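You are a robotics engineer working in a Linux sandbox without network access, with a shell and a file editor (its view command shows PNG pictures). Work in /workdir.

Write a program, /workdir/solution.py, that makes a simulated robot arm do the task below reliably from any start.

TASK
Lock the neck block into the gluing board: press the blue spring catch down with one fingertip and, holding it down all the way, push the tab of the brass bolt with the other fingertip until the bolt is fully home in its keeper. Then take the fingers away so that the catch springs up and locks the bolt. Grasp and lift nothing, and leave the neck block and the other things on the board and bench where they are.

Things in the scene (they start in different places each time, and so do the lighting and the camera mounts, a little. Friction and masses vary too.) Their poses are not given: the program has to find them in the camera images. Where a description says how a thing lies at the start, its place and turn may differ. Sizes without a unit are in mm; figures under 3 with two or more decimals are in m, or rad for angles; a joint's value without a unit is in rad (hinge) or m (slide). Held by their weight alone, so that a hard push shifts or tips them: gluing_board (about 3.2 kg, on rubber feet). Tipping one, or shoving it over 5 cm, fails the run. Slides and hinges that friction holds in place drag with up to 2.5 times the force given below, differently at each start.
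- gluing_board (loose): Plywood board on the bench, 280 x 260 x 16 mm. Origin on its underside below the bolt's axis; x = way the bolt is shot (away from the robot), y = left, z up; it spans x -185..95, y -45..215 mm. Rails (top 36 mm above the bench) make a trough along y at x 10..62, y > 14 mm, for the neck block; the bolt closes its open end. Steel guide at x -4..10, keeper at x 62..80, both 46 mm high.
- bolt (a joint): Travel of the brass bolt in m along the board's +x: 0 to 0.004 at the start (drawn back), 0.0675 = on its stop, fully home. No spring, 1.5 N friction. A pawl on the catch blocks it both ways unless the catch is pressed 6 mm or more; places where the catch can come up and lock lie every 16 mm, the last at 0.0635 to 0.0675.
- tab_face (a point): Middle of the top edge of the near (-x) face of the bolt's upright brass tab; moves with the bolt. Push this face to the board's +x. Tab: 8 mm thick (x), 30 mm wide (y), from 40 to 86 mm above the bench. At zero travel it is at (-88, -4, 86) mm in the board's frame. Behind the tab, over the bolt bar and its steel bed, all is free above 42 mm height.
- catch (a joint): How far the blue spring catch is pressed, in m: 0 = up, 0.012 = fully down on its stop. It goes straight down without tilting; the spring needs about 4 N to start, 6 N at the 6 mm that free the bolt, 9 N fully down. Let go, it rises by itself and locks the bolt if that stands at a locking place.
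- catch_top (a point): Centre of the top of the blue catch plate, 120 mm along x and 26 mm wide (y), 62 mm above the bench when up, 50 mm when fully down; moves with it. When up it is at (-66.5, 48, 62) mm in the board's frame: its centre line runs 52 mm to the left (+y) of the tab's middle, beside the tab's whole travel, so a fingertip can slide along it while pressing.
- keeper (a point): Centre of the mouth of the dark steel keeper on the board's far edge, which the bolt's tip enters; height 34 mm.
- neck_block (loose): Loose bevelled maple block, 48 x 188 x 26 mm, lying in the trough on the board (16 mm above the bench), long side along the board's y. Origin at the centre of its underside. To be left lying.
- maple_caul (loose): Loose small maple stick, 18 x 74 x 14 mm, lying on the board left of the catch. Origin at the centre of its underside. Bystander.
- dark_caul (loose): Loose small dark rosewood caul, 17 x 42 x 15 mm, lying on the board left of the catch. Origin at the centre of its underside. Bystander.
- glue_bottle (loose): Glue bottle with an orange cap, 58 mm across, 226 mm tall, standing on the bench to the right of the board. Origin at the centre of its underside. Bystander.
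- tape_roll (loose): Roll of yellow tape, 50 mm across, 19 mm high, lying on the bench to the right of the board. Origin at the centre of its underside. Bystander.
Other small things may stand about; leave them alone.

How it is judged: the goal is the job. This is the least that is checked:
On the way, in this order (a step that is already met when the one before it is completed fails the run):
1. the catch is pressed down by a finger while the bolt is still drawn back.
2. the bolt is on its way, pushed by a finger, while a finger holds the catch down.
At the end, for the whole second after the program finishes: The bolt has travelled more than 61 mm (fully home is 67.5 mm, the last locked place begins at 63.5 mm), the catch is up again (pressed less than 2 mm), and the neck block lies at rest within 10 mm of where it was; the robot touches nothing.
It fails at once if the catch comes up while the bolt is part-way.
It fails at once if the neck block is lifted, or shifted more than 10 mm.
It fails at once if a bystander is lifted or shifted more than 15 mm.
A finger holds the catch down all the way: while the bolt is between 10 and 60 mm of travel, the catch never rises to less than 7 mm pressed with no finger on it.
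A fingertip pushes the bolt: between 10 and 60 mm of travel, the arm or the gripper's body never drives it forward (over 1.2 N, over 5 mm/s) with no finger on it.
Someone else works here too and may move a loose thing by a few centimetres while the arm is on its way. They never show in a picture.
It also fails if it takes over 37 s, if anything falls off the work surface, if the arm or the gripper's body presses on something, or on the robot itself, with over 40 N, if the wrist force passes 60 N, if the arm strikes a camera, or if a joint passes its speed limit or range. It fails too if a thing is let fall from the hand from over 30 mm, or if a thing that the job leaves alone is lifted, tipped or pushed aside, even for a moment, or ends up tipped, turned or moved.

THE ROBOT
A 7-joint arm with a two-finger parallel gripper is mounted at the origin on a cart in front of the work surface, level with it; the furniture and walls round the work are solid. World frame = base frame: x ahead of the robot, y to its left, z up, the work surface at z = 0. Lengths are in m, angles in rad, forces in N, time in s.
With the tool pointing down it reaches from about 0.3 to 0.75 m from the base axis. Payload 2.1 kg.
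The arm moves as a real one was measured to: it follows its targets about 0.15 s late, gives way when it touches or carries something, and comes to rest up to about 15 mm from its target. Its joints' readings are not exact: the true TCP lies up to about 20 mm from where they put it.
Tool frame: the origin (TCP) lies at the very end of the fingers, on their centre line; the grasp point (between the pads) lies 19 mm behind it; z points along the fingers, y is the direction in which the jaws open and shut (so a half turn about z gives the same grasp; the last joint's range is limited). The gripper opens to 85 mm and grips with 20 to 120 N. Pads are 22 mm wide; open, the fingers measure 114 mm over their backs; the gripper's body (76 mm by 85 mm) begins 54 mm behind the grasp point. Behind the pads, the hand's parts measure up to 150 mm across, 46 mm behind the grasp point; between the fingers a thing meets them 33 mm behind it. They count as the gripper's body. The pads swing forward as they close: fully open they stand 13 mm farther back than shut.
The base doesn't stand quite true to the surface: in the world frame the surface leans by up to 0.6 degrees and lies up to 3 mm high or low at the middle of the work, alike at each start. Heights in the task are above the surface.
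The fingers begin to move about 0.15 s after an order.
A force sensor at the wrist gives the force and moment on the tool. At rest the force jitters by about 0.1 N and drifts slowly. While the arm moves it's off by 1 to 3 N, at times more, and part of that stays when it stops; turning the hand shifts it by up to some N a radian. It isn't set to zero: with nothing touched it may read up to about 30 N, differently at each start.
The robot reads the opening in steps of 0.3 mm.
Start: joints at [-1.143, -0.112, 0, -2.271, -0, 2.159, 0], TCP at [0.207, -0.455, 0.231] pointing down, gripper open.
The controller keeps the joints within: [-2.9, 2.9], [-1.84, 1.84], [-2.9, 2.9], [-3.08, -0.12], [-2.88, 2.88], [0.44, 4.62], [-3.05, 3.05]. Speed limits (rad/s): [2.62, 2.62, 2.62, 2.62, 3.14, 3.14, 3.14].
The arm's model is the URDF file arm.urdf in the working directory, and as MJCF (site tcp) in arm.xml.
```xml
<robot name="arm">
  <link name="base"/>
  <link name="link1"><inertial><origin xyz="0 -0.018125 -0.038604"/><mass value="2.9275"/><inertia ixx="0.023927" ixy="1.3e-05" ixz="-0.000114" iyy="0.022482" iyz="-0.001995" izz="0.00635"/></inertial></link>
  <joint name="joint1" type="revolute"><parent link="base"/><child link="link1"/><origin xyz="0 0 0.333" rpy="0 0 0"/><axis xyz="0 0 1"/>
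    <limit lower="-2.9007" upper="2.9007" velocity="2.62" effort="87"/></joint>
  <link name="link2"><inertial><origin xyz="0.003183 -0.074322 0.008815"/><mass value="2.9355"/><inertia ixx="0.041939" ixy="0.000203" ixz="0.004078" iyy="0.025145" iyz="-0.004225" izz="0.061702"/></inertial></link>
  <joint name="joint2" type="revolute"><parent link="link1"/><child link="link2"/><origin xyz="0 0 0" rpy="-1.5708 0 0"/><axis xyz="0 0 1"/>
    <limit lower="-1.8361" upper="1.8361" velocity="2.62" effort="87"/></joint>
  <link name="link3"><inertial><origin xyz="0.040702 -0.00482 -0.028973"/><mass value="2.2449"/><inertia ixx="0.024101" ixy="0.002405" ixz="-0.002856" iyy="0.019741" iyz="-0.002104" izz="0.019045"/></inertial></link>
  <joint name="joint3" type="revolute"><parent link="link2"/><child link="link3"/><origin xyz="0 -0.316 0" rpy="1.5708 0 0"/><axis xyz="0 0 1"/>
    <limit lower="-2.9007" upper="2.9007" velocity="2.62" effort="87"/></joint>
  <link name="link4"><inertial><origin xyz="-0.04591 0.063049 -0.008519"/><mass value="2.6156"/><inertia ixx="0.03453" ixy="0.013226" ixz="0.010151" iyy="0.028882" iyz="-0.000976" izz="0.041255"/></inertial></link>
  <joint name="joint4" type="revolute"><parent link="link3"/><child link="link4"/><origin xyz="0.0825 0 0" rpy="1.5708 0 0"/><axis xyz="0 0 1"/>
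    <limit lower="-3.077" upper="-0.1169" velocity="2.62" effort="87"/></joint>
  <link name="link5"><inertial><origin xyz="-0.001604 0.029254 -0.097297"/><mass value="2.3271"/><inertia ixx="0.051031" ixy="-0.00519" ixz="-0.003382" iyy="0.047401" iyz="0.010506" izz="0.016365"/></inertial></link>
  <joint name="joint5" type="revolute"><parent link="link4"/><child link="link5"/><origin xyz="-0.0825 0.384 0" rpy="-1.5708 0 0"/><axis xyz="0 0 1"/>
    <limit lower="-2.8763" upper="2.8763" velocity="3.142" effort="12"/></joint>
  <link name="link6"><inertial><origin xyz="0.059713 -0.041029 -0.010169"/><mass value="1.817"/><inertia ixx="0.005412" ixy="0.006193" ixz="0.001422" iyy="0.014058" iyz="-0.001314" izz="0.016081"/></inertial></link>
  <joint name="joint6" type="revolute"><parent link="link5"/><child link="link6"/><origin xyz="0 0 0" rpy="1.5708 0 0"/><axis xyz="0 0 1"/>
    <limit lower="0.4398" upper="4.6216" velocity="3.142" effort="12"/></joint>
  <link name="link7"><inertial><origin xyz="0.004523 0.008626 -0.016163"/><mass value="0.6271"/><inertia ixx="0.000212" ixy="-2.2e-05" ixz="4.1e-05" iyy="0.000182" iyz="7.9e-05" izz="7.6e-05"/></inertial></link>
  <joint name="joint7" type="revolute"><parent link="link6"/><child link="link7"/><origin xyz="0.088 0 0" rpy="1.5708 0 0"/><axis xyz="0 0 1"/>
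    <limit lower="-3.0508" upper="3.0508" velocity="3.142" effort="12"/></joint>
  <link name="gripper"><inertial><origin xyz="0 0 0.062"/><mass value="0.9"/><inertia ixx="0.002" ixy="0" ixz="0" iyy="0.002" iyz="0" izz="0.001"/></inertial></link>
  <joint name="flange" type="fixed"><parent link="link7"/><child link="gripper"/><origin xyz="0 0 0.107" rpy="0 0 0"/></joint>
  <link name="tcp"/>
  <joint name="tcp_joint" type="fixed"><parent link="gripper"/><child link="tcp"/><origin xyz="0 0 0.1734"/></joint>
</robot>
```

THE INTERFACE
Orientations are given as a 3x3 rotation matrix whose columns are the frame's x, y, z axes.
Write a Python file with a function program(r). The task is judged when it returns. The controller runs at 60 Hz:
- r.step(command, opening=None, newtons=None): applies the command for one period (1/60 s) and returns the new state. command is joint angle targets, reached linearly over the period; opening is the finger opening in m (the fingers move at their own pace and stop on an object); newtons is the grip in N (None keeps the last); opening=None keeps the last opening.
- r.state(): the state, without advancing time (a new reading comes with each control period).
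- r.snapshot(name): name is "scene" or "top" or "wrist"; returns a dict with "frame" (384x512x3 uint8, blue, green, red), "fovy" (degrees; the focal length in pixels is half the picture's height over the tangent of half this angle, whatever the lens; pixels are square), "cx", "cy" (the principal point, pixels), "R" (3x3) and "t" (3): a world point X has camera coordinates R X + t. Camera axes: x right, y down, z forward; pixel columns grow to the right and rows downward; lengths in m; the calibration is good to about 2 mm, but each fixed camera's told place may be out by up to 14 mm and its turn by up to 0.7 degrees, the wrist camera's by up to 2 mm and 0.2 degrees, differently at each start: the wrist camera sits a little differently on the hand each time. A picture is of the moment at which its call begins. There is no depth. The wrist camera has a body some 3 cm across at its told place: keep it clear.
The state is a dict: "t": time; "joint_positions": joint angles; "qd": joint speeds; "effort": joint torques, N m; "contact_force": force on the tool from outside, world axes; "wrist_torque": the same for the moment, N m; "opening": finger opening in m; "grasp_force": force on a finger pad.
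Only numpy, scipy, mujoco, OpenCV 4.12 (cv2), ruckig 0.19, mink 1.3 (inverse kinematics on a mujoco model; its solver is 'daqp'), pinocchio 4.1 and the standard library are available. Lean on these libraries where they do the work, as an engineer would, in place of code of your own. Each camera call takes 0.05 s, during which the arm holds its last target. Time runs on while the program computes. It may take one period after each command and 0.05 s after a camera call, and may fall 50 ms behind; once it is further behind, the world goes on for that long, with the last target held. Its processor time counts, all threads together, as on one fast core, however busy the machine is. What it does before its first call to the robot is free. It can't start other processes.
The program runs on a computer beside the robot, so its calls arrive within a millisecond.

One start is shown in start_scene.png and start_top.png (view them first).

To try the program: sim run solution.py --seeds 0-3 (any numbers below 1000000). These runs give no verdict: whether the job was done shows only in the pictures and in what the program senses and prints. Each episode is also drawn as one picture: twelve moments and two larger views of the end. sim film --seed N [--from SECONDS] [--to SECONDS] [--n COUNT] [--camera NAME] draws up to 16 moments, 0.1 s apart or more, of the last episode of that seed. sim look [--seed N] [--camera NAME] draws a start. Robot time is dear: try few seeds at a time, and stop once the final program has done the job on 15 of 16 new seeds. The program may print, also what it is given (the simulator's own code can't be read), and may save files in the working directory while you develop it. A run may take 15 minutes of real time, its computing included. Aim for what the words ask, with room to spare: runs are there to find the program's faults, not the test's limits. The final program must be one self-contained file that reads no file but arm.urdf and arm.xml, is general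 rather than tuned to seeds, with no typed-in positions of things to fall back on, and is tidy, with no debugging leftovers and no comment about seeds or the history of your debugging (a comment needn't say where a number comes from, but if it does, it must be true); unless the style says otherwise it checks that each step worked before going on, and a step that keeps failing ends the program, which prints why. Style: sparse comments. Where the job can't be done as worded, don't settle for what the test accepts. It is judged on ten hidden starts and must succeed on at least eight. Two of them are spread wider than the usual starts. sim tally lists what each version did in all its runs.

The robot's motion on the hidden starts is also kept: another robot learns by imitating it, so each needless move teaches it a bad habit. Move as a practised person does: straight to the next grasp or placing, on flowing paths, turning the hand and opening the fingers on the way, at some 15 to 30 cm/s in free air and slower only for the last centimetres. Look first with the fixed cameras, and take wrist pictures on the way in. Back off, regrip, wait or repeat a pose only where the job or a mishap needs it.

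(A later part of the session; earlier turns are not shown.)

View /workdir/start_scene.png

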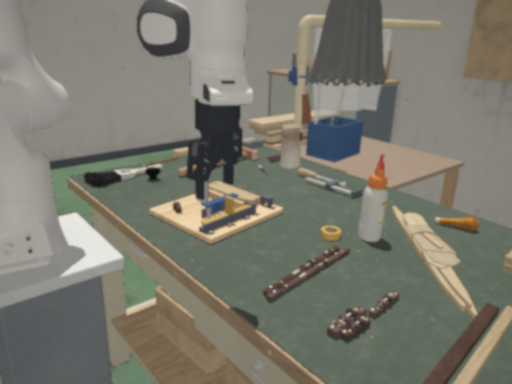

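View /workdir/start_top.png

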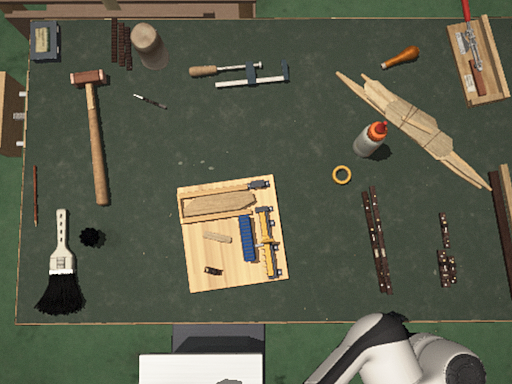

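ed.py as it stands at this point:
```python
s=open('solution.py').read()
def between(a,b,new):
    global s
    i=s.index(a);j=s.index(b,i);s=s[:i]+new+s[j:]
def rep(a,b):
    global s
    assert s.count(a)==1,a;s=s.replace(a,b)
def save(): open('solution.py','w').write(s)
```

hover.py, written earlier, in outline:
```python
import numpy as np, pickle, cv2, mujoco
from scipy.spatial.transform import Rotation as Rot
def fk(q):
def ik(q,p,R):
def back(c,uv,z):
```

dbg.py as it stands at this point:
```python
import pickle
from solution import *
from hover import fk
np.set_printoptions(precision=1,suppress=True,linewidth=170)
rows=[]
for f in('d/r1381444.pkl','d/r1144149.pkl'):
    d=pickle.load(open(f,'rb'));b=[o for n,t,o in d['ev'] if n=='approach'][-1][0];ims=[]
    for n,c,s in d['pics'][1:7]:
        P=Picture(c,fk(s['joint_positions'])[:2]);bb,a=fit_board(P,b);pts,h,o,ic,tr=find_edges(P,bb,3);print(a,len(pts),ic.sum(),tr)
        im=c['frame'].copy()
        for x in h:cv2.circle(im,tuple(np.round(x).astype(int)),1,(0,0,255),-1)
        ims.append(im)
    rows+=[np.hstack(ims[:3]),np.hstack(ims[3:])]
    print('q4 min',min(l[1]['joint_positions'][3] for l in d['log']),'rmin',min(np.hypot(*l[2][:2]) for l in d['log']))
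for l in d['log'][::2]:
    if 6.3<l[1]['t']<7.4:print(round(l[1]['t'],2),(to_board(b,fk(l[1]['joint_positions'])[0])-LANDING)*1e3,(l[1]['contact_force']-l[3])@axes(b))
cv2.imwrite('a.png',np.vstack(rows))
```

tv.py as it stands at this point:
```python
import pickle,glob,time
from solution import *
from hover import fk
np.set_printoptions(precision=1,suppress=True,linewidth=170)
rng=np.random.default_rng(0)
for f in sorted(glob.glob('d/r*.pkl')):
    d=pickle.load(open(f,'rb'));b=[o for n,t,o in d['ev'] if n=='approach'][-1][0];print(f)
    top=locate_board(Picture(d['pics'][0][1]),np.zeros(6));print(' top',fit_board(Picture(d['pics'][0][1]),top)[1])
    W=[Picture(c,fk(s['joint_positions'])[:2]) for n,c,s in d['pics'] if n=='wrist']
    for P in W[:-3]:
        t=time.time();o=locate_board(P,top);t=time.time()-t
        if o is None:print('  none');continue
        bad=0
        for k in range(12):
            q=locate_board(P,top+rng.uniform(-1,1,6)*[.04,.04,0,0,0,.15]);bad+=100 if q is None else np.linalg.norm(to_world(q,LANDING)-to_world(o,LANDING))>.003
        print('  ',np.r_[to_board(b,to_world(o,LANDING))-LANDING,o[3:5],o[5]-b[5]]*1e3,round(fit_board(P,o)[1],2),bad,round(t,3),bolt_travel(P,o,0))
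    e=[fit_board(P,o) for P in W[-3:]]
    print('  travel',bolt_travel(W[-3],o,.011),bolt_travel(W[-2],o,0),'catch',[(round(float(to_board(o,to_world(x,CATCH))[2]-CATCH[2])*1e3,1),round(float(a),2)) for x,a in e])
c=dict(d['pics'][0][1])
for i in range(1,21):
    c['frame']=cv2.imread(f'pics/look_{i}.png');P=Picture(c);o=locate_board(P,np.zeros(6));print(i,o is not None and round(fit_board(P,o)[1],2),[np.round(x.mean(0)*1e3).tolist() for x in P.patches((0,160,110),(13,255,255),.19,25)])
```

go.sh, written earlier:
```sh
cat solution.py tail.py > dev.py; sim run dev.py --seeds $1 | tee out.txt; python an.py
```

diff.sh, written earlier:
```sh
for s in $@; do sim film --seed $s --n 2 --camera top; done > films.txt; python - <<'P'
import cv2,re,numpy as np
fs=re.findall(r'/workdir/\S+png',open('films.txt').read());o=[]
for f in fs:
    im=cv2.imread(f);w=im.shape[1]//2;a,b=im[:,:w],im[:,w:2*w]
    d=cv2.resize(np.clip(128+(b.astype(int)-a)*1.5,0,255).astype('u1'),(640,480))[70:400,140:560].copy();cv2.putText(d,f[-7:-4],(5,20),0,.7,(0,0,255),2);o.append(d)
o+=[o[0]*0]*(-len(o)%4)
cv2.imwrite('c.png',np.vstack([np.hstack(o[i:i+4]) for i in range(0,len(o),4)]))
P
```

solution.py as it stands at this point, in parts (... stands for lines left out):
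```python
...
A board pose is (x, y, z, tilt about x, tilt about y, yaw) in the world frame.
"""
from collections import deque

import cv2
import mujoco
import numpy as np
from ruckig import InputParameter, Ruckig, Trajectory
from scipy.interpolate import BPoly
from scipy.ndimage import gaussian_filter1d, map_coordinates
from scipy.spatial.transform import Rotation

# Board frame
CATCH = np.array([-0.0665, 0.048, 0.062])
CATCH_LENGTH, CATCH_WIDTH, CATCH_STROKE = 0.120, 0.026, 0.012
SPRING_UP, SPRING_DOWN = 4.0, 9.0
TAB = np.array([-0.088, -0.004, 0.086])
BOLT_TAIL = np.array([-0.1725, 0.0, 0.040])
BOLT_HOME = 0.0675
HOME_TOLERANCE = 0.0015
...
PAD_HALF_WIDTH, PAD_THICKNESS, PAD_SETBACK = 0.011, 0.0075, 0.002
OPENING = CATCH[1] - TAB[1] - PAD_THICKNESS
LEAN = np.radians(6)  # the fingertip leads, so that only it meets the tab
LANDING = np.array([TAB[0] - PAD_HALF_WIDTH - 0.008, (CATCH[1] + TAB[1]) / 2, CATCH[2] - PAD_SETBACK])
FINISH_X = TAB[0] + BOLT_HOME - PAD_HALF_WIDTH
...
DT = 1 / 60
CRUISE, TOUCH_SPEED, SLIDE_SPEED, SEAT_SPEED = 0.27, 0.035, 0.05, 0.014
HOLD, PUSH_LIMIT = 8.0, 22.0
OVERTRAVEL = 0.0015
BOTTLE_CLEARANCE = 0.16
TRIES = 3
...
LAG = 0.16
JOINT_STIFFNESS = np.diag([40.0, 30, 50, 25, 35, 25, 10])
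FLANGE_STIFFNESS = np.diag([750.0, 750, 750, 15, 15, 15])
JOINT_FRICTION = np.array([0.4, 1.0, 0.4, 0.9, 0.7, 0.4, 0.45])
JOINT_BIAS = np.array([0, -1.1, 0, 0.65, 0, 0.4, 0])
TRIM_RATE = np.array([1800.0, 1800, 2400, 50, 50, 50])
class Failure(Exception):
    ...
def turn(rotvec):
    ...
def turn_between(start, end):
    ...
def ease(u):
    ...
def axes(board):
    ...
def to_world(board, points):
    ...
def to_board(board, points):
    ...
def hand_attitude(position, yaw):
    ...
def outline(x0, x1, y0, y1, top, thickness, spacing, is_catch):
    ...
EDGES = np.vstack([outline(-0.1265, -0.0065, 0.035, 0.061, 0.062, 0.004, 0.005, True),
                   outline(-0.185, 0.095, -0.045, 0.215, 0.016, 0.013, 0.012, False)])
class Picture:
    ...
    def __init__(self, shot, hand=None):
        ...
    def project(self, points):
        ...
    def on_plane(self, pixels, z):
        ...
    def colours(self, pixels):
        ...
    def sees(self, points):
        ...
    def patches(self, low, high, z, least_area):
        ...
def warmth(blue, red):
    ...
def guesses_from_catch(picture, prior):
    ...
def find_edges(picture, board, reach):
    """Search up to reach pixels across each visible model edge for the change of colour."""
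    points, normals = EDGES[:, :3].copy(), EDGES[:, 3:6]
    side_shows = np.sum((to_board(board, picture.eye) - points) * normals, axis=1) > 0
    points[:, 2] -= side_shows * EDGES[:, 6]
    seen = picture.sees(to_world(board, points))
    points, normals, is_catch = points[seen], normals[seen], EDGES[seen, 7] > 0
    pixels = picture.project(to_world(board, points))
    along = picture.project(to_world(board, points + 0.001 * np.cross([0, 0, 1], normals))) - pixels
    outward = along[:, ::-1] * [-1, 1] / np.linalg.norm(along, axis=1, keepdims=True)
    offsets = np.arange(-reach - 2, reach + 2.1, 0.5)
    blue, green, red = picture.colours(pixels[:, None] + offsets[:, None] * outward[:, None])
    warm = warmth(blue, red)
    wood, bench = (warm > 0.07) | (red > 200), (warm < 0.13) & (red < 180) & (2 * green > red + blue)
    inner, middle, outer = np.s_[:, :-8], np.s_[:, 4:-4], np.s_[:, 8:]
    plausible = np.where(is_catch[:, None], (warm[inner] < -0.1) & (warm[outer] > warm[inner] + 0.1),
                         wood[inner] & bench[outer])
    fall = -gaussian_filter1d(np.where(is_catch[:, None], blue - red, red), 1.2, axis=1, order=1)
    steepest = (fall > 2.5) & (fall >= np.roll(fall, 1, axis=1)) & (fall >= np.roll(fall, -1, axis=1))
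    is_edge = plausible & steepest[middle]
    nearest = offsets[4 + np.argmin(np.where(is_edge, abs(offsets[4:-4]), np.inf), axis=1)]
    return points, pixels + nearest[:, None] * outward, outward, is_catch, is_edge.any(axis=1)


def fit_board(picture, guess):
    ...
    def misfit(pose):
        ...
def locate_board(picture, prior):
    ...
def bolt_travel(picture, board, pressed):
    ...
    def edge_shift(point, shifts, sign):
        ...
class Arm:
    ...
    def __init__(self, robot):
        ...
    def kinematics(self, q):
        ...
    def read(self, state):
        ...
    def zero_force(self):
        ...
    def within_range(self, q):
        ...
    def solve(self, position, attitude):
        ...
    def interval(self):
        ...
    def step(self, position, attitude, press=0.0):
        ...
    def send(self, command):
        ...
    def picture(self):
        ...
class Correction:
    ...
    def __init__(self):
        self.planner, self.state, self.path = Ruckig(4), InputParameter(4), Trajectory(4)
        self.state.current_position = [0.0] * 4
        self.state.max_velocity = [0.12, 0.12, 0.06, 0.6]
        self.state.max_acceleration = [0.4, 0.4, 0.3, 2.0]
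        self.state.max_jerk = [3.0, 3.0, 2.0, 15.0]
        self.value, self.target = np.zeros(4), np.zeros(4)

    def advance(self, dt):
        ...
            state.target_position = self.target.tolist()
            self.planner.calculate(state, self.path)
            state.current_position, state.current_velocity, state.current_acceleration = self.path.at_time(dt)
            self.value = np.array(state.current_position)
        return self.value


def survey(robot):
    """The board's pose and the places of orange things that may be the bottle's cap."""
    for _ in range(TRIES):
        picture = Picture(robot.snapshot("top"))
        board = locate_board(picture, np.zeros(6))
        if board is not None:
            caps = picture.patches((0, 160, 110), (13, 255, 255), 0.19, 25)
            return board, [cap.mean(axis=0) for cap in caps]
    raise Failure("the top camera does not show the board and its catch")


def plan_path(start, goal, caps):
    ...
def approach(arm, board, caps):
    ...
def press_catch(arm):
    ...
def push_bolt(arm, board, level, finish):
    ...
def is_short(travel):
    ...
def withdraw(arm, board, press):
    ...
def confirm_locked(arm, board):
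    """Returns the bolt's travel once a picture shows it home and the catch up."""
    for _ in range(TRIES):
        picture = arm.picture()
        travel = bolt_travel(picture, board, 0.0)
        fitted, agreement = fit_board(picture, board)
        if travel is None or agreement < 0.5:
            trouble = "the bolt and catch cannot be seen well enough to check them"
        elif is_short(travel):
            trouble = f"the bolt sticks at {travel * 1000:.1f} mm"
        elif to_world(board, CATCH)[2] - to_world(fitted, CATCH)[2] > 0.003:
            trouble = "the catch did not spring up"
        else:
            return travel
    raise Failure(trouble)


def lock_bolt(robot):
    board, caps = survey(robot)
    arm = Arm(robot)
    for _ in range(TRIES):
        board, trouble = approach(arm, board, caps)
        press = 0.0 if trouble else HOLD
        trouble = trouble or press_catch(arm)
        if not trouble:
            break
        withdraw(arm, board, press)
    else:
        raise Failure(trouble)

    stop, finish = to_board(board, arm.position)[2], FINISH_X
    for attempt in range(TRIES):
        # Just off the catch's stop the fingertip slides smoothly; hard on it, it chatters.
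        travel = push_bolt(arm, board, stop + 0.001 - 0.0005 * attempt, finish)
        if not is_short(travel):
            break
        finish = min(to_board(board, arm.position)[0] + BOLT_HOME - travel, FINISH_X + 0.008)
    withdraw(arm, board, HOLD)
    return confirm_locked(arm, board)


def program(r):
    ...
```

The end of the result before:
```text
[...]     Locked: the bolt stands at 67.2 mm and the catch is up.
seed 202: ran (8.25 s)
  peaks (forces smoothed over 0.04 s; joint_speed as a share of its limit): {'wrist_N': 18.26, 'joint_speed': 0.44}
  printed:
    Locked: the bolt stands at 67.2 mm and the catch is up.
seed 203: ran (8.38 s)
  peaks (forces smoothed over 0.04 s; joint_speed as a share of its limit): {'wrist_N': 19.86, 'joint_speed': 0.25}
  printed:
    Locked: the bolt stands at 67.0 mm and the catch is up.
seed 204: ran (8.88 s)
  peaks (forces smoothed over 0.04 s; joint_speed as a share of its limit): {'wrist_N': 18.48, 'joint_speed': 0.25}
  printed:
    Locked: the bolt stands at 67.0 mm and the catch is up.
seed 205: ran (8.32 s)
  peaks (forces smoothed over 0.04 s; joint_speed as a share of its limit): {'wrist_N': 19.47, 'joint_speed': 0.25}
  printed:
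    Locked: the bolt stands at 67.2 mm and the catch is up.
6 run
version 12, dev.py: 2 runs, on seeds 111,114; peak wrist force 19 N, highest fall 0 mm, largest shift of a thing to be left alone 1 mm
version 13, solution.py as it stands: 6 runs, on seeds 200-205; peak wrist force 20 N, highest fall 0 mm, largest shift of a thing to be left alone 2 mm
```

```bash
cd /workdir; python - <<'E'
from ed import *
rep("from ruckig import InputParameter, Ruckig, Trajectory\n","")
between("        self.planner, self.state","def survey",'''        self.target, self.stages = np.zeros(4), np.zeros((3, 4))

    @property
    def value(self):
        return self.stages[-1]

    def advance(self, dt):
        source = self.target
        for stage in self.stages:
            stage += (source - stage) * dt / (0.08 + dt)
            source = stage
        return self.value


''')
save()
E
sim run solution.py --seeds 200,300-304 | grep -v -e drawn -e printed; sim tally | tail -1
```

```text
seed 200: ran (8.43 s)
  peaks (forces smoothed over 0.04 s; joint_speed as a share of its limit): {'wrist_N': 18.96, 'joint_speed': 0.26}
    Locked: the bolt stands at 67.4 mm and the catch is up.
seed 300: ran (8.33 s)
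  peaks (forces smoothed over 0.04 s; joint_speed as a share of its limit): {'wrist_N': 19.14, 'joint_speed': 0.25}
    Locked: the bolt stands at 67.4 mm and the catch is up.
seed 301: ran (8.45 s)
  peaks (forces smoothed over 0.04 s; joint_speed as a share of its limit): {'wrist_N': 18.51, 'joint_speed': 0.48}
    Stopped: the catch did not spring up.
seed 302: ran (8.57 s)
  peaks (forces smoothed over 0.04 s; joint_speed as a share of its limit): {'wrist_N': 16.62, 'joint_speed': 0.27}
    Locked: the bolt stands at 67.4 mm and the catch is up.
seed 303: ran (8.73 s)
  peaks (forces smoothed over 0.04 s; joint_speed as a share of its limit): {'wrist_N': 19.19, 'joint_speed': 0.25}
    Locked: the bolt stands at 67.2 mm and the catch is up.
seed 304: ran (8.75 s)
  peaks (forces smoothed over 0.04 s; joint_speed as a share of its limit): {'wrist_N': 18.5, 'joint_speed': 0.25}
    Locked: the bolt stands at 67.4 mm and the catch is up.
6 run
version 14, solution.py as it stands: 6 runs, on seeds 200,300-304; peak wrist force 19 N, highest fall 0 mm, largest shift of a thing to be left alone 2 mm
```

```bash
cd /workdir; sh go.sh 301; python - <<'E'
import pickle,re,glob
from solution import *
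from hover import fk
np.set_printoptions(precision=1,suppress=True,linewidth=170)
for f in sorted(glob.glob('d/r*.pkl')):
    d=pickle.load(open(f,'rb'));b=[o for n,t,o in d['ev'] if n=='approach'][-1][0];ta=[t for n,t,o in d['ev'] if n=='approach'][-1]
    z=[to_board(b,fk(l[1]['joint_positions'])[0])[2] for l in d['log'] if l[1]['t']<=ta][-1]
    n,c,s=d['pics'][-4];x,a=fit_board(Picture(c,fk(s['joint_positions'])[:2]),b)
    print(f,'touch',round((z-LANDING[2])*1e3,1),'end fit',(to_board(b,to_world(x,CATCH))-CATCH)*1e3,round(a,2))
E
```

View /workdir/b.png

View /workdir/a.png

```text
seed 301: ran (8.53 s)
  peaks (forces smoothed over 0.04 s; joint_speed as a share of its limit): {'wrist_N': 18.32, 'joint_speed': 0.48}
  printed:
    Stopped: the catch did not spring up.
    d/r1300655.pkl
seed 301 drawn, picture: /workdir/pics/film_55_301.png
1 run
d/r1300655.pkl
   locate_board 0 [-11.6  -1.  -10.6   0.    0.    5.8]
   survey 0 [[ 664.3 -419.5] [ 882.  -523. ] [ 975.8 -677.7]]
   locate_board 0.9 [-13.3  -2.9   3.2   0.1   1.7  -1.3]
   locate_board 1.2 [-5.6 -5.4 -5.7 -2.2  1.1  0.5]
   locate_board 1.4 [-3.2 -4.8 -6.9 -7.3 -0.  -0.9]
   locate_board 1.57 [ -1.5  -3.8  -6.2 -11.1  -0.5   0.4]
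   locate_board 1.82 None
   locate_board 2.32 [  0.    0.   -0.  -10.3   2.7   0. ]
   approach 2.9 None
   press_catch 3.55 None
   bolt_travel 4.92 0.04379999999999993
   bolt_travel 5.52 0.06679999999999989
   push_bolt 5.52 0.06679999999999989
   withdraw 6.88 None
   bolt_travel 6.95 0.06819999999999989
   bolt_travel 7.02 0.0679999999999999
   bolt_travel 7.08 0.06779999999999989
   max push 15.1 max rise off stop 1.6 end x 1.2792422383211752 aim 2.3897028350116645
d/r1144149.pkl touch -1.6 end fit [-0.7 -0.7  0.8] 0.99
d/r1192724.pkl touch -1.6 end fit [-0.1 -3.1  0. ] 0.95
d/r1298919.pkl touch -2.0 end fit [ 0.  -2.3 -0.7] 0.95
d/r1300655.pkl touch -5.3 end fit [ 0.3 -2.2 -4.6] 0.79
d/r1331497.pkl touch -0.4 end fit [-0.2 -3.  -0.5] 0.95
d/r1381444.pkl touch -0.5 end fit [-0.9 -1.7 -0.9] 0.95
d/r1428816.pkl touch -0.6 end fit [-0.7 -0.4  0.2] 0.95
d/r1512254.pkl touch -0.1 end fit [-0.1 -0.6  0.7] 0.93
d/r1537591.pkl touch 0.0 end fit [-0.3 -2.5 -0.1] 0.95
d/r1582179.pkl touch -2.0 end fit [ 1.9 -2.7 -0. ] 0.96
d/r1599609.pkl touch -1.1 end fit [ 0.1 -3.   0.4] 0.95
```

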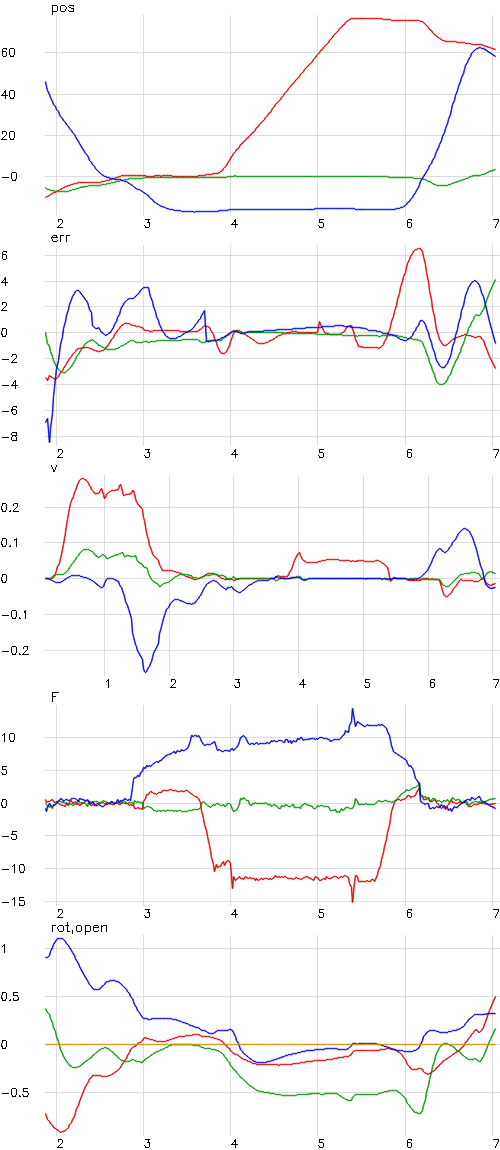

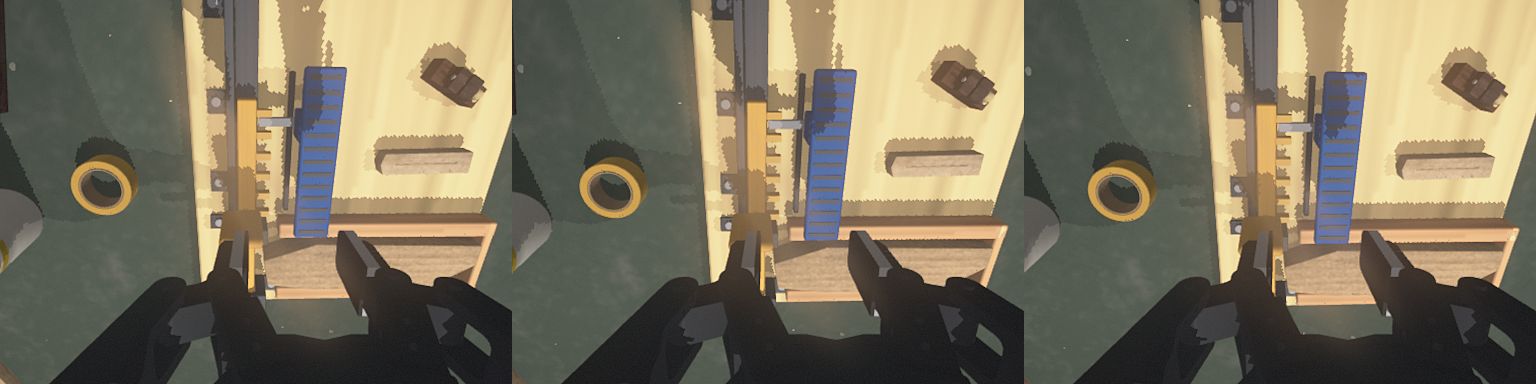

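```bash
cd /workdir; cat > dbg.py <<'E'
import pickle
from solution import *
from hover import fk
np.set_printoptions(precision=2,suppress=True,linewidth=170)
d=pickle.load(open('d/r1300655.pkl','rb'));b=[o for n,t,o in d['ev'] if n=='approach'][-1][0].copy();b[2]-=.005;ims=[]
for n,c,s in d['pics'][5:7]:
    P=Picture(c,fk(s['joint_positions'])[:2]);bb,a=fit_board(P,b);pts,h,o,ic,f=find_edges(P,bb,3);print(a,f[ic].mean(),f[~ic].mean(),len(list(guesses_from_catch(P,b))))
    im=cv2.resize(c['frame'],None,fx=2,fy=2);px=P.project(to_world(bb,pts))
    for x,p,k in zip(h,px,f):cv2.circle(im,tuple(np.round((x if k else p)*2).astype(int)),2,(0,200,0) if k else (0,0,255),-1)
    for i in np.where(~f)[0][::3]:print(ic[i],np.ravel(P.colours((px[i]-3*o[i])[None])).round(),np.ravel(P.colours((px[i]+3*o[i])[None])).round())
    ims.append(im[100:700,250:])
cv2.imwrite('a.png',np.hstack(ims))
E
python dbg.py
```

View /workdir/a.png

```text
0.5568181818181818 1.0 0.39285714285714285 1
False [136. 184. 212.] [ 76.  93. 101.]
False [147. 201. 229.] [67. 80. 86.]
False [137. 189. 218.] [67. 82. 89.]
False [128. 176. 208.] [70. 86. 95.]
False [137. 189. 219.] [69. 85. 95.]
False [129. 178. 211.] [69. 85. 95.]
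False [130. 178. 210.] [69. 85. 97.]
False [134. 184. 215.] [68. 84. 96.]
False [130. 177. 209.] [67. 82. 92.]
False [121. 166. 196.] [66. 80. 90.]
False [132. 183. 213.] [64. 77. 84.]
False [145. 199. 226.] [ 89. 109. 121.]
0.6875 0.9090909090909091 0.5476190476190477 1
True [107.  82.  77.] [ 89. 116. 134.]
False [118. 162. 189.] [69. 83. 91.]
False [126. 173. 206.] [68. 83. 94.]
False [126. 172. 205.] [69. 84. 97.]
False [124. 170. 202.] [69. 84. 94.]
False [135. 185. 217.] [67. 83. 94.]
False [136. 187. 217.] [63. 76. 84.]
```

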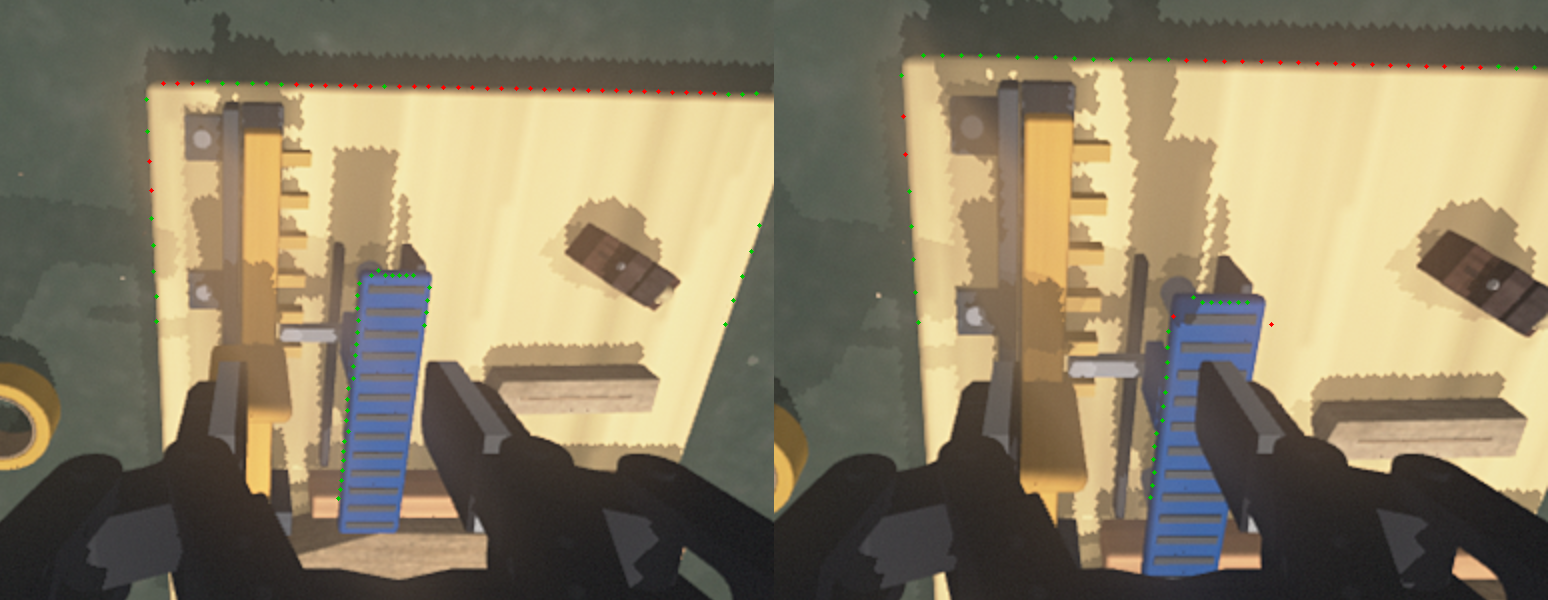

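```bash
cd /workdir; cp solution.py v14.py; python - <<'E'
from ed import *
rep("gaussian_filter1d, map_coordinates","gaussian_filter1d, map_coordinates, maximum_filter1d")
between("    wood, bench =","    is_edge =",'''    inner, middle, outer = np.s_[:, :-8], np.s_[:, 4:-4], np.s_[:, 8:]
    leaves_catch = (warm[inner] < -0.03) & (warm[outer] > warm[inner] + 0.1)
    on_wood = (warm[inner] > 0.07) | (red[inner] > 200)
    on_bench = ((warm[outer] < 0.13) | (red[outer] < 0.6 * red[inner])) & (2 * green > red + blue)[outer]
    plausible = np.where(is_catch[:, None], leaves_catch, on_wood & on_bench & (red[outer] < 180))
    fall = -gaussian_filter1d(np.where(is_catch[:, None], blue - red, red), 1.2, axis=1, order=1)
    steepest = (fall > 2.5) & (fall == maximum_filter1d(fall, 13, axis=1))
''')
rep("    stop, finish = to_board(board, arm.position)[2], FINISH_X\n","    stop, finish = LANDING[2] - CATCH_STROKE, FINISH_X\n    board[2] += to_board(board, arm.position)[2] - stop\n")
rep("CATCH)[2] > 0.003:","CATCH)[2] > 0.0035:")
save()
E
cat > tv2.py <<'E'
import pickle,glob,sys,importlib,cv2,numpy as np
from hover import fk
np.set_printoptions(precision=1,suppress=True,linewidth=170)
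Ds=[pickle.load(open(f,'rb')) for f in sorted(glob.glob('d/r*.pkl'))]
def alter(c,mode):
    f=c['frame'].astype('f4')
    if mode=='glare':
        l=(f/255)**2.2;f=255*(l+.18*cv2.GaussianBlur(l*(l[...,2:]>.6),(0,0),14))**(1/2.2)
    if mode=='dim':f=f*.55+np.random.default_rng(0).normal(0,2,f.shape)
    return dict(c,frame=np.clip(f,0,255).astype('u1'))
for name in('v14','solution'):
  S=importlib.import_module(name)
  for mode in('plain','glare','dim'):
    E=[];A=[];none=0;T=[];C=[];tops=0
    for d in Ds:
        b=[o for n,t,o in d['ev'] if n=='approach'][-1][0].copy();tp=[t for n,t,o in d['ev'] if n=='press_catch'][-1];tw=[t for n,t,o in d['ev'] if n=='withdraw'][-1]
        b[2]+=[S.to_board(b,fk(l[1]['joint_positions'])[0])[2] for l in d['log'] if l[1]['t']<=tp][-1]-.048
        o=S.locate_board(S.Picture(alter(d['pics'][0][1],mode)),np.zeros(6))
        if o is None: tops+=1;o=b
        W=[(s['t'],S.Picture(alter(c,mode),fk(s['joint_positions'])[:2])) for n,c,s in d['pics'] if n=='wrist'];ap=[P for t,P in W if t<tp]
        for i,P in enumerate(ap):
            x=S.locate_board(P,o)
            if x is not None:o=x
            if i>=len(ap)-3:
                none+=x is None;A.append(S.fit_board(P,o)[1])
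        E.append((S.to_board(b,S.to_world(o,S.LANDING))-S.LANDING)*1e3);o=o.copy();o[2]-=E[-1][2]/1e3
        P=[P for t,P in W if t>=tw][0];T.append([S.bolt_travel([P for t,P in W if t<tw][-1],o,.012) or 0,S.bolt_travel(P,o,0) or 0]);C.append((S.to_world(S.fit_board(P,o)[0],S.CATCH)-S.to_world(o,S.CATCH))[2]*1e3)
    print(name,mode,'top fails',tops,'none',none,'min agree',round(min(A),2),'err',np.min(E,0),np.max(E,0),'travel',np.min(T,0)*1e3,np.max(T,0)*1e3,'catch',round(min(C),1),round(max(C),1))
E
python tv2.py; python tv.py | awk '/^   \[/{print $(NF-2)}' | sort | uniq -c;  python tv.py | tail -20 | cut -d' ' -f2 | xargs
```

```text
v14 plain top fails 0 none 1 min agree 0.51 err [-1.4 -0.  -0.9] [0.1 2.8 5.3] travel [67.4 67.2] [68.2 68.6] catch -0.6 1.7
v14 glare top fails 0 none 4 min agree 0.0 err [-13.5  -2.9  -0.9] [0.1 3.  9.5] travel [0. 0.] [68. 68.] catch -0.8 1.7
v14 dim top fails 0 none 1 min agree 0.58 err [-1.5 -0.2 -0.8] [0.1 2.8 4.8] travel [67.4 67. ] [68.2 68.4] catch -0.6 1.6
solution plain top fails 0 none 0 min agree 0.88 err [-1.5 -0.2 -0.8] [0.1 2.8 2.2] travel [67.2 67.2] [68.2 68.2] catch -0.6 1.6
solution glare top fails 0 none 0 min agree 0.78 err [-1.4 -0.1 -0.9] [0.2 3.  5.4] travel [67.4 67.2] [68.  68.6] catch -0.4 1.6
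solution dim top fails 0 none 0 min agree 0.77 err [-1.5 -0.1 -0.8] [0.1 2.8 2. ] travel [67.2 67.2] [68.  68.2] catch -0.6 1.6
     71 0
      3 1
      1 12
      1 400
      1 500
1.0 1.0 1.0 0.99 1.0 0.99 1.0 0.99 0.98 0.99 0.99 1.0 1.0 0.99 1.0 1.0 1.0 1.0 0.96 1.0
```

```bash
cd /workdir; python tv.py | awk '/^d\//{f=$0;i=0} /^   \[/||/none/{i++} /^   \[/&&$(NF-2)!=0{print f,i,$0}'
```

```text
d/r1144149.pkl 1    [-9.5 -3.   0.2 -0.1  0.5 -2.3] 0.98 400 0.006 None
d/r1300655.pkl 1    [-11.3  -2.8  -1.2  -0.2   0.9  -0.7] 0.84 12 0.01 -0.004399999999999989
d/r1300655.pkl 6    [-0.2 -0.3 -2.6 -1.1 -1.7  1.7] 0.85 1 0.009 0.0012000000000000023
d/r1300655.pkl 8    [  1.5  -2.3 -11.6  -1.8  -1.2  17.4] 0.65 1 0.008 0.06699999999999988
d/r1537591.pkl 1    [-9.8 -5.1  3.1  0.1  0.7 -4.2] 0.94 1 0.009 -0.00039999999999999584
d/r1582179.pkl 1    [ -6.  -12.6   7.2  -1.7  -0.8  -3.3] 0.82 500 0.01 0.0051999999999999946
```

```bash
cd /workdir; sim run solution.py --seeds 301,400-406 | grep -v -e drawn -e printed; sim tally | tail -1
```

```text
seed 301: ran (8.27 s)
  peaks (forces smoothed over 0.04 s; joint_speed as a share of its limit): {'wrist_N': 18.37, 'joint_speed': 0.48}
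    Locked: the bolt stands at 68.2 mm and the catch is up.
seed 400: ran (8.88 s)
  peaks (forces smoothed over 0.04 s; joint_speed as a share of its limit): {'wrist_N': 20.07, 'joint_speed': 0.23}
    Locked: the bolt stands at 67.2 mm and the catch is up.
seed 401: ran (8.7 s)
  peaks (forces smoothed over 0.04 s; joint_speed as a share of its limit): {'wrist_N': 18.71, 'joint_speed': 0.26}
    Locked: the bolt stands at 67.4 mm and the catch is up.
seed 402: ran (8.62 s)
  peaks (forces smoothed over 0.04 s; joint_speed as a share of its limit): {'wrist_N': 18.77, 'joint_speed': 0.26}
    Locked: the bolt stands at 67.0 mm and the catch is up.
seed 403: ran (8.8 s)
  peaks (forces smoothed over 0.04 s; joint_speed as a share of its limit): {'wrist_N': 18.82, 'joint_speed': 0.25}
    Locked: the bolt stands at 67.4 mm and the catch is up.
seed 404: ran (8.02 s)
  peaks (forces smoothed over 0.04 s; joint_speed as a share of its limit): {'wrist_N': 18.12, 'joint_speed': 0.24}
    Locked: the bolt stands at 68.0 mm and the catch is up.
seed 405: ran (8.87 s)
  peaks (forces smoothed over 0.04 s; joint_speed as a share of its limit): {'wrist_N': 17.86, 'joint_speed': 0.29}
    Locked: the bolt stands at 67.6 mm and the catch is up.
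seed 406: ran (8.45 s)
  peaks (forces smoothed over 0.04 s; joint_speed as a share of its limit): {'wrist_N': 18.64, 'joint_speed': 0.31}
    Locked: the bolt stands at 67.2 mm and the catch is up.
8 run
version 16, solution.py as it stands: 8 runs, on seeds 301,400-406; peak wrist force 20 N, highest fall 0 mm, largest shift of a thing to be left alone 2 mm
```

```bash
cd /workdir; sim run solution.py --seeds 407-415 | grep -v -e drawn -e printed; sim tally; sh diff.sh $(seq 400 415)
```

View /workdir/c.png

```text
seed 407: ran (8.2 s)
  peaks (forces smoothed over 0.04 s; joint_speed as a share of its limit): {'wrist_N': 18.07, 'joint_speed': 0.4}
    Locked: the bolt stands at 67.2 mm and the catch is up.
seed 408: ran (8.7 s)
  peaks (forces smoothed over 0.04 s; joint_speed as a share of its limit): {'wrist_N': 18.29, 'joint_speed': 0.26}
    Locked: the bolt stands at 67.2 mm and the catch is up.
seed 409: ran (8.38 s)
  peaks (forces smoothed over 0.04 s; joint_speed as a share of its limit): {'wrist_N': 19.69, 'joint_speed': 0.37}
    Locked: the bolt stands at 67.2 mm and the catch is up.
seed 410: ran (8.52 s)
  peaks (forces smoothed over 0.04 s; joint_speed as a share of its limit): {'wrist_N': 17.93, 'joint_speed': 0.26}
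    Locked: the bolt stands at 67.4 mm and the catch is up.
seed 411: ran (8.8 s)
  peaks (forces smoothed over 0.04 s; joint_speed as a share of its limit): {'wrist_N': 18.7, 'joint_speed': 0.3}
    Locked: the bolt stands at 67.8 mm and the catch is up.
seed 412: ran (8.73 s)
  peaks (forces smoothed over 0.04 s; joint_speed as a share of its limit): {'wrist_N': 17.87, 'joint_speed': 0.23}
    Locked: the bolt stands at 67.6 mm and the catch is up.
seed 413: ran (8.75 s)
  peaks (forces smoothed over 0.04 s; joint_speed as a share of its limit): {'wrist_N': 18.22, 'joint_speed': 0.24}
    Locked: the bolt stands at 67.2 mm and the catch is up.
seed 414: ran (8.37 s)
  peaks (forces smoothed over 0.04 s; joint_speed as a share of its limit): {'wrist_N': 17.69, 'joint_speed': 0.25}
    Locked: the bolt stands at 67.2 mm and the catch is up.
seed 415: ran (8.62 s)
  peaks (forces smoothed over 0.04 s; joint_speed as a share of its limit): {'wrist_N': 19.68, 'joint_speed': 0.23}
    Locked: the bolt stands at 67.0 mm and the catch is up.
9 run
versions 1-4: 12 runs
version 5, dev.py: 4 runs, on seeds 10,14,20-21; peak wrist force 23 N, highest fall 0 mm, largest shift of a thing to be left alone 1 mm
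version 6, dev.py: 2 runs, on seeds 10,14; peak wrist force 24 N, highest fall 0 mm, largest shift of a thing to be left alone 1 mm
version 7, devf.py: 1 runs, on seeds 21; peak wrist force 22 N, highest fall 0 mm, largest shift of a thing to be left alone 1 mm
version 8, devf.py: 1 runs, on seeds 22; peak wrist force 23 N, highest fall 0 mm, largest shift of a thing to be left alone 1 mm
version 9, devf.py: 1 runs, on seeds 20; peak wrist force 21 N, highest fall 0 mm, largest shift of a thing to be left alone 2 mm
version 10, solution.py: 16 runs, on seeds 100-115; peak wrist force 25 N, highest fall 0 mm, largest shift of a thing to be left alone 5 mm
version 11, dev.py: 3 runs, on seeds 103,107,110; peak wrist force 21 N, highest fall 0 mm, largest shift of a thing to be left alone 1 mm
version 12, dev.py: 2 runs, on seeds 111,114; peak wrist force 19 N, highest fall 0 mm, largest shift of a thing to be left alone 1 mm
version 13, solution.py: 6 runs, on seeds 200-205; peak wrist force 20 N, highest fall 0 mm, largest shift of a thing to be left alone 2 mm
version 14, solution.py: 6 runs, on seeds 200,300-304; peak wrist force 19 N, highest fall 0 mm, largest shift of a thing to be left alone 2 mm
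version 15, dev.py: 1 runs, on seeds 301; peak wrist force 18 N, highest fall 0 mm, largest shift of a thing to be left alone 1 mm
version 16, solution.py as it stands: 17 runs, on seeds 301,400-415; peak wrist force 20 N, highest fall 0 mm, largest shift of a thing to be left alone 2 mm
```

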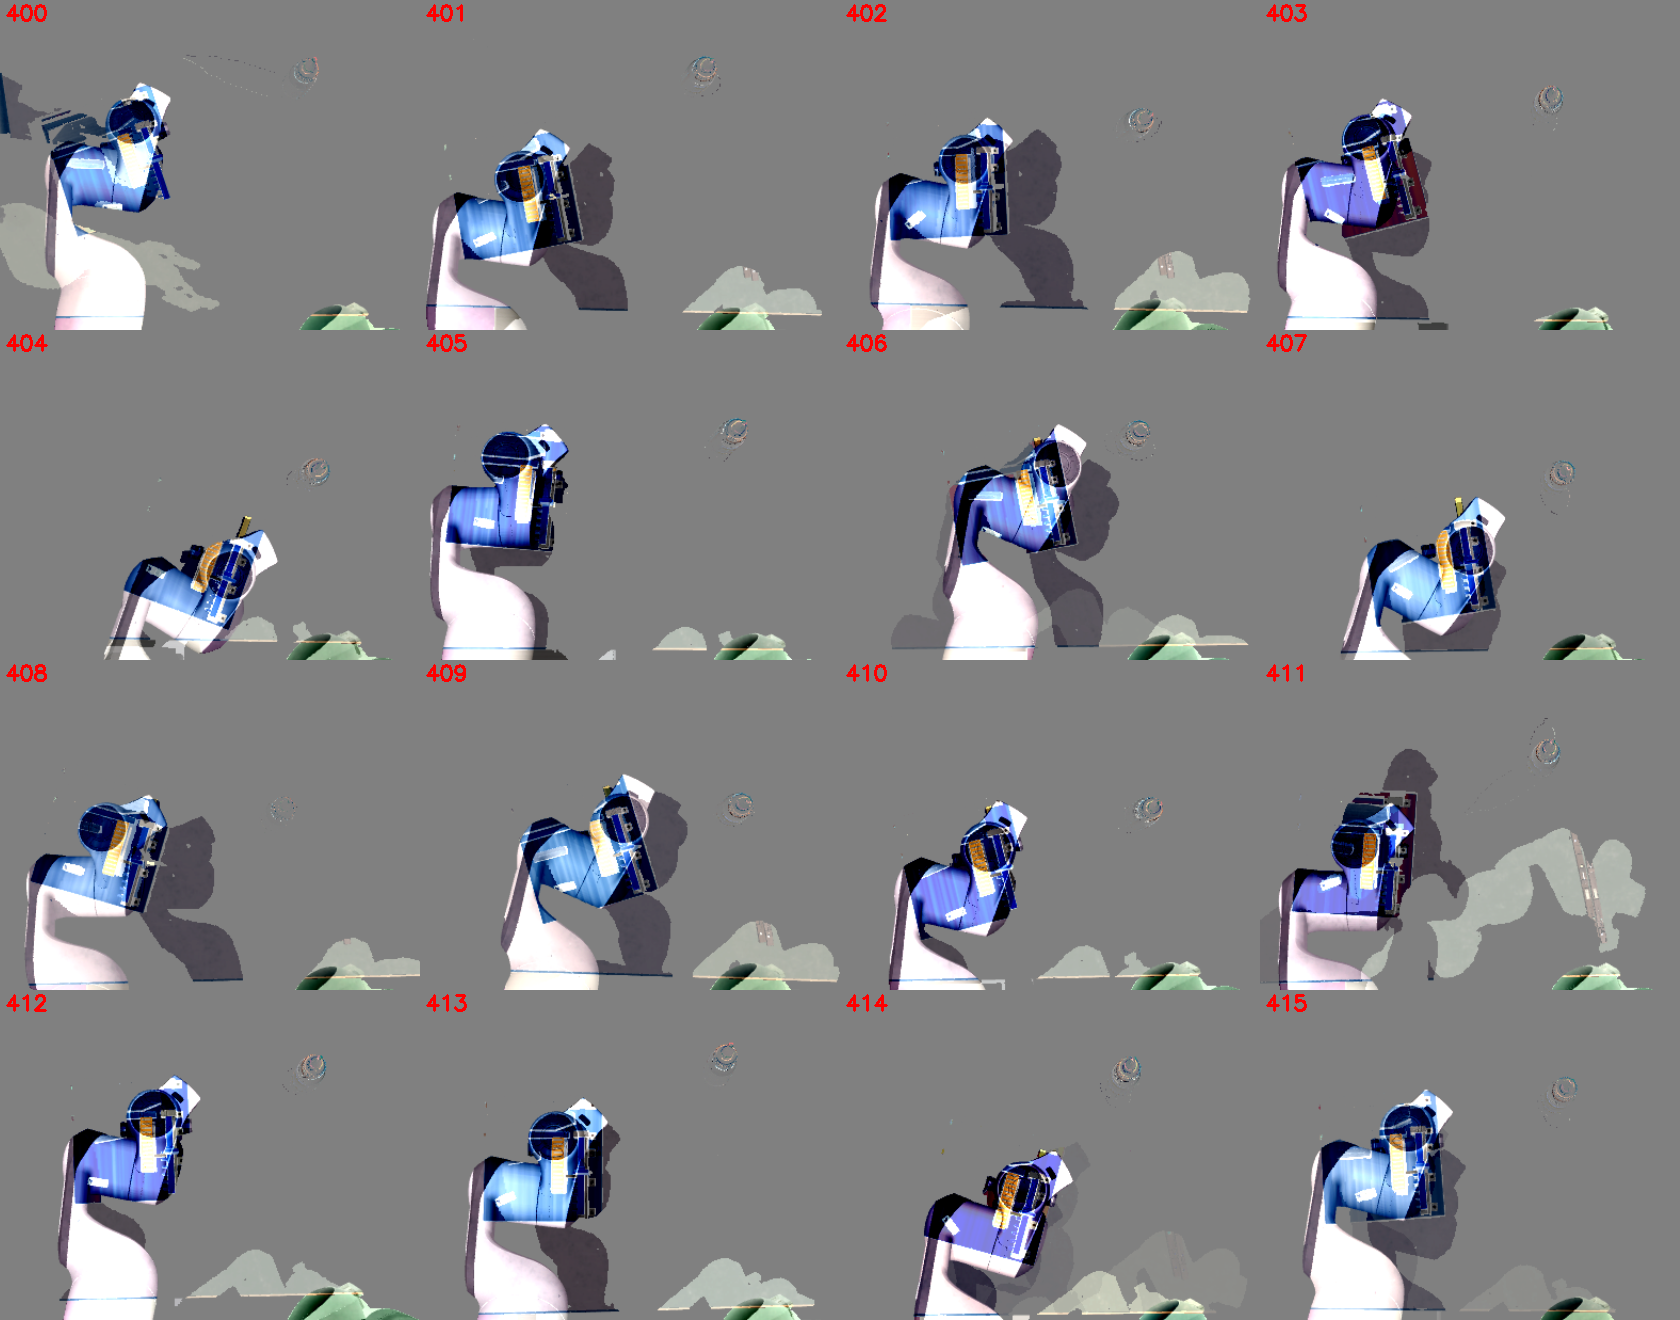

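```bash
cd /workdir; rm -rf d __pycache__ grab.py hover.py v.py plot.py idf.py idf2.py vis.py tv.py tv2.py cal.py dbg.py an.py ed.py tail.py fault.py dev.py devf.py v10.py v14.py go.sh diff.sh out.txt o1.txt films.txt a.png b.png b1.png c.png; ls; grep -n -e 'print' -e 'open(' -e seed solution.py; sim tally | tail -1
```

```text
arm.urdf
arm.xml
pics
solution.py
start_scene.png
start_top.png
517:        print(f"Locked: the bolt stands at {lock_bolt(r) * 1000:.1f} mm and the catch is up.")
519:        print(f"Stopped: {failure}.")
version 16, solution.py as it stands: 17 runs, on seeds 301,400-415; peak wrist force 20 N, highest fall 0 mm, largest shift of a thing to be left alone 2 mm
```

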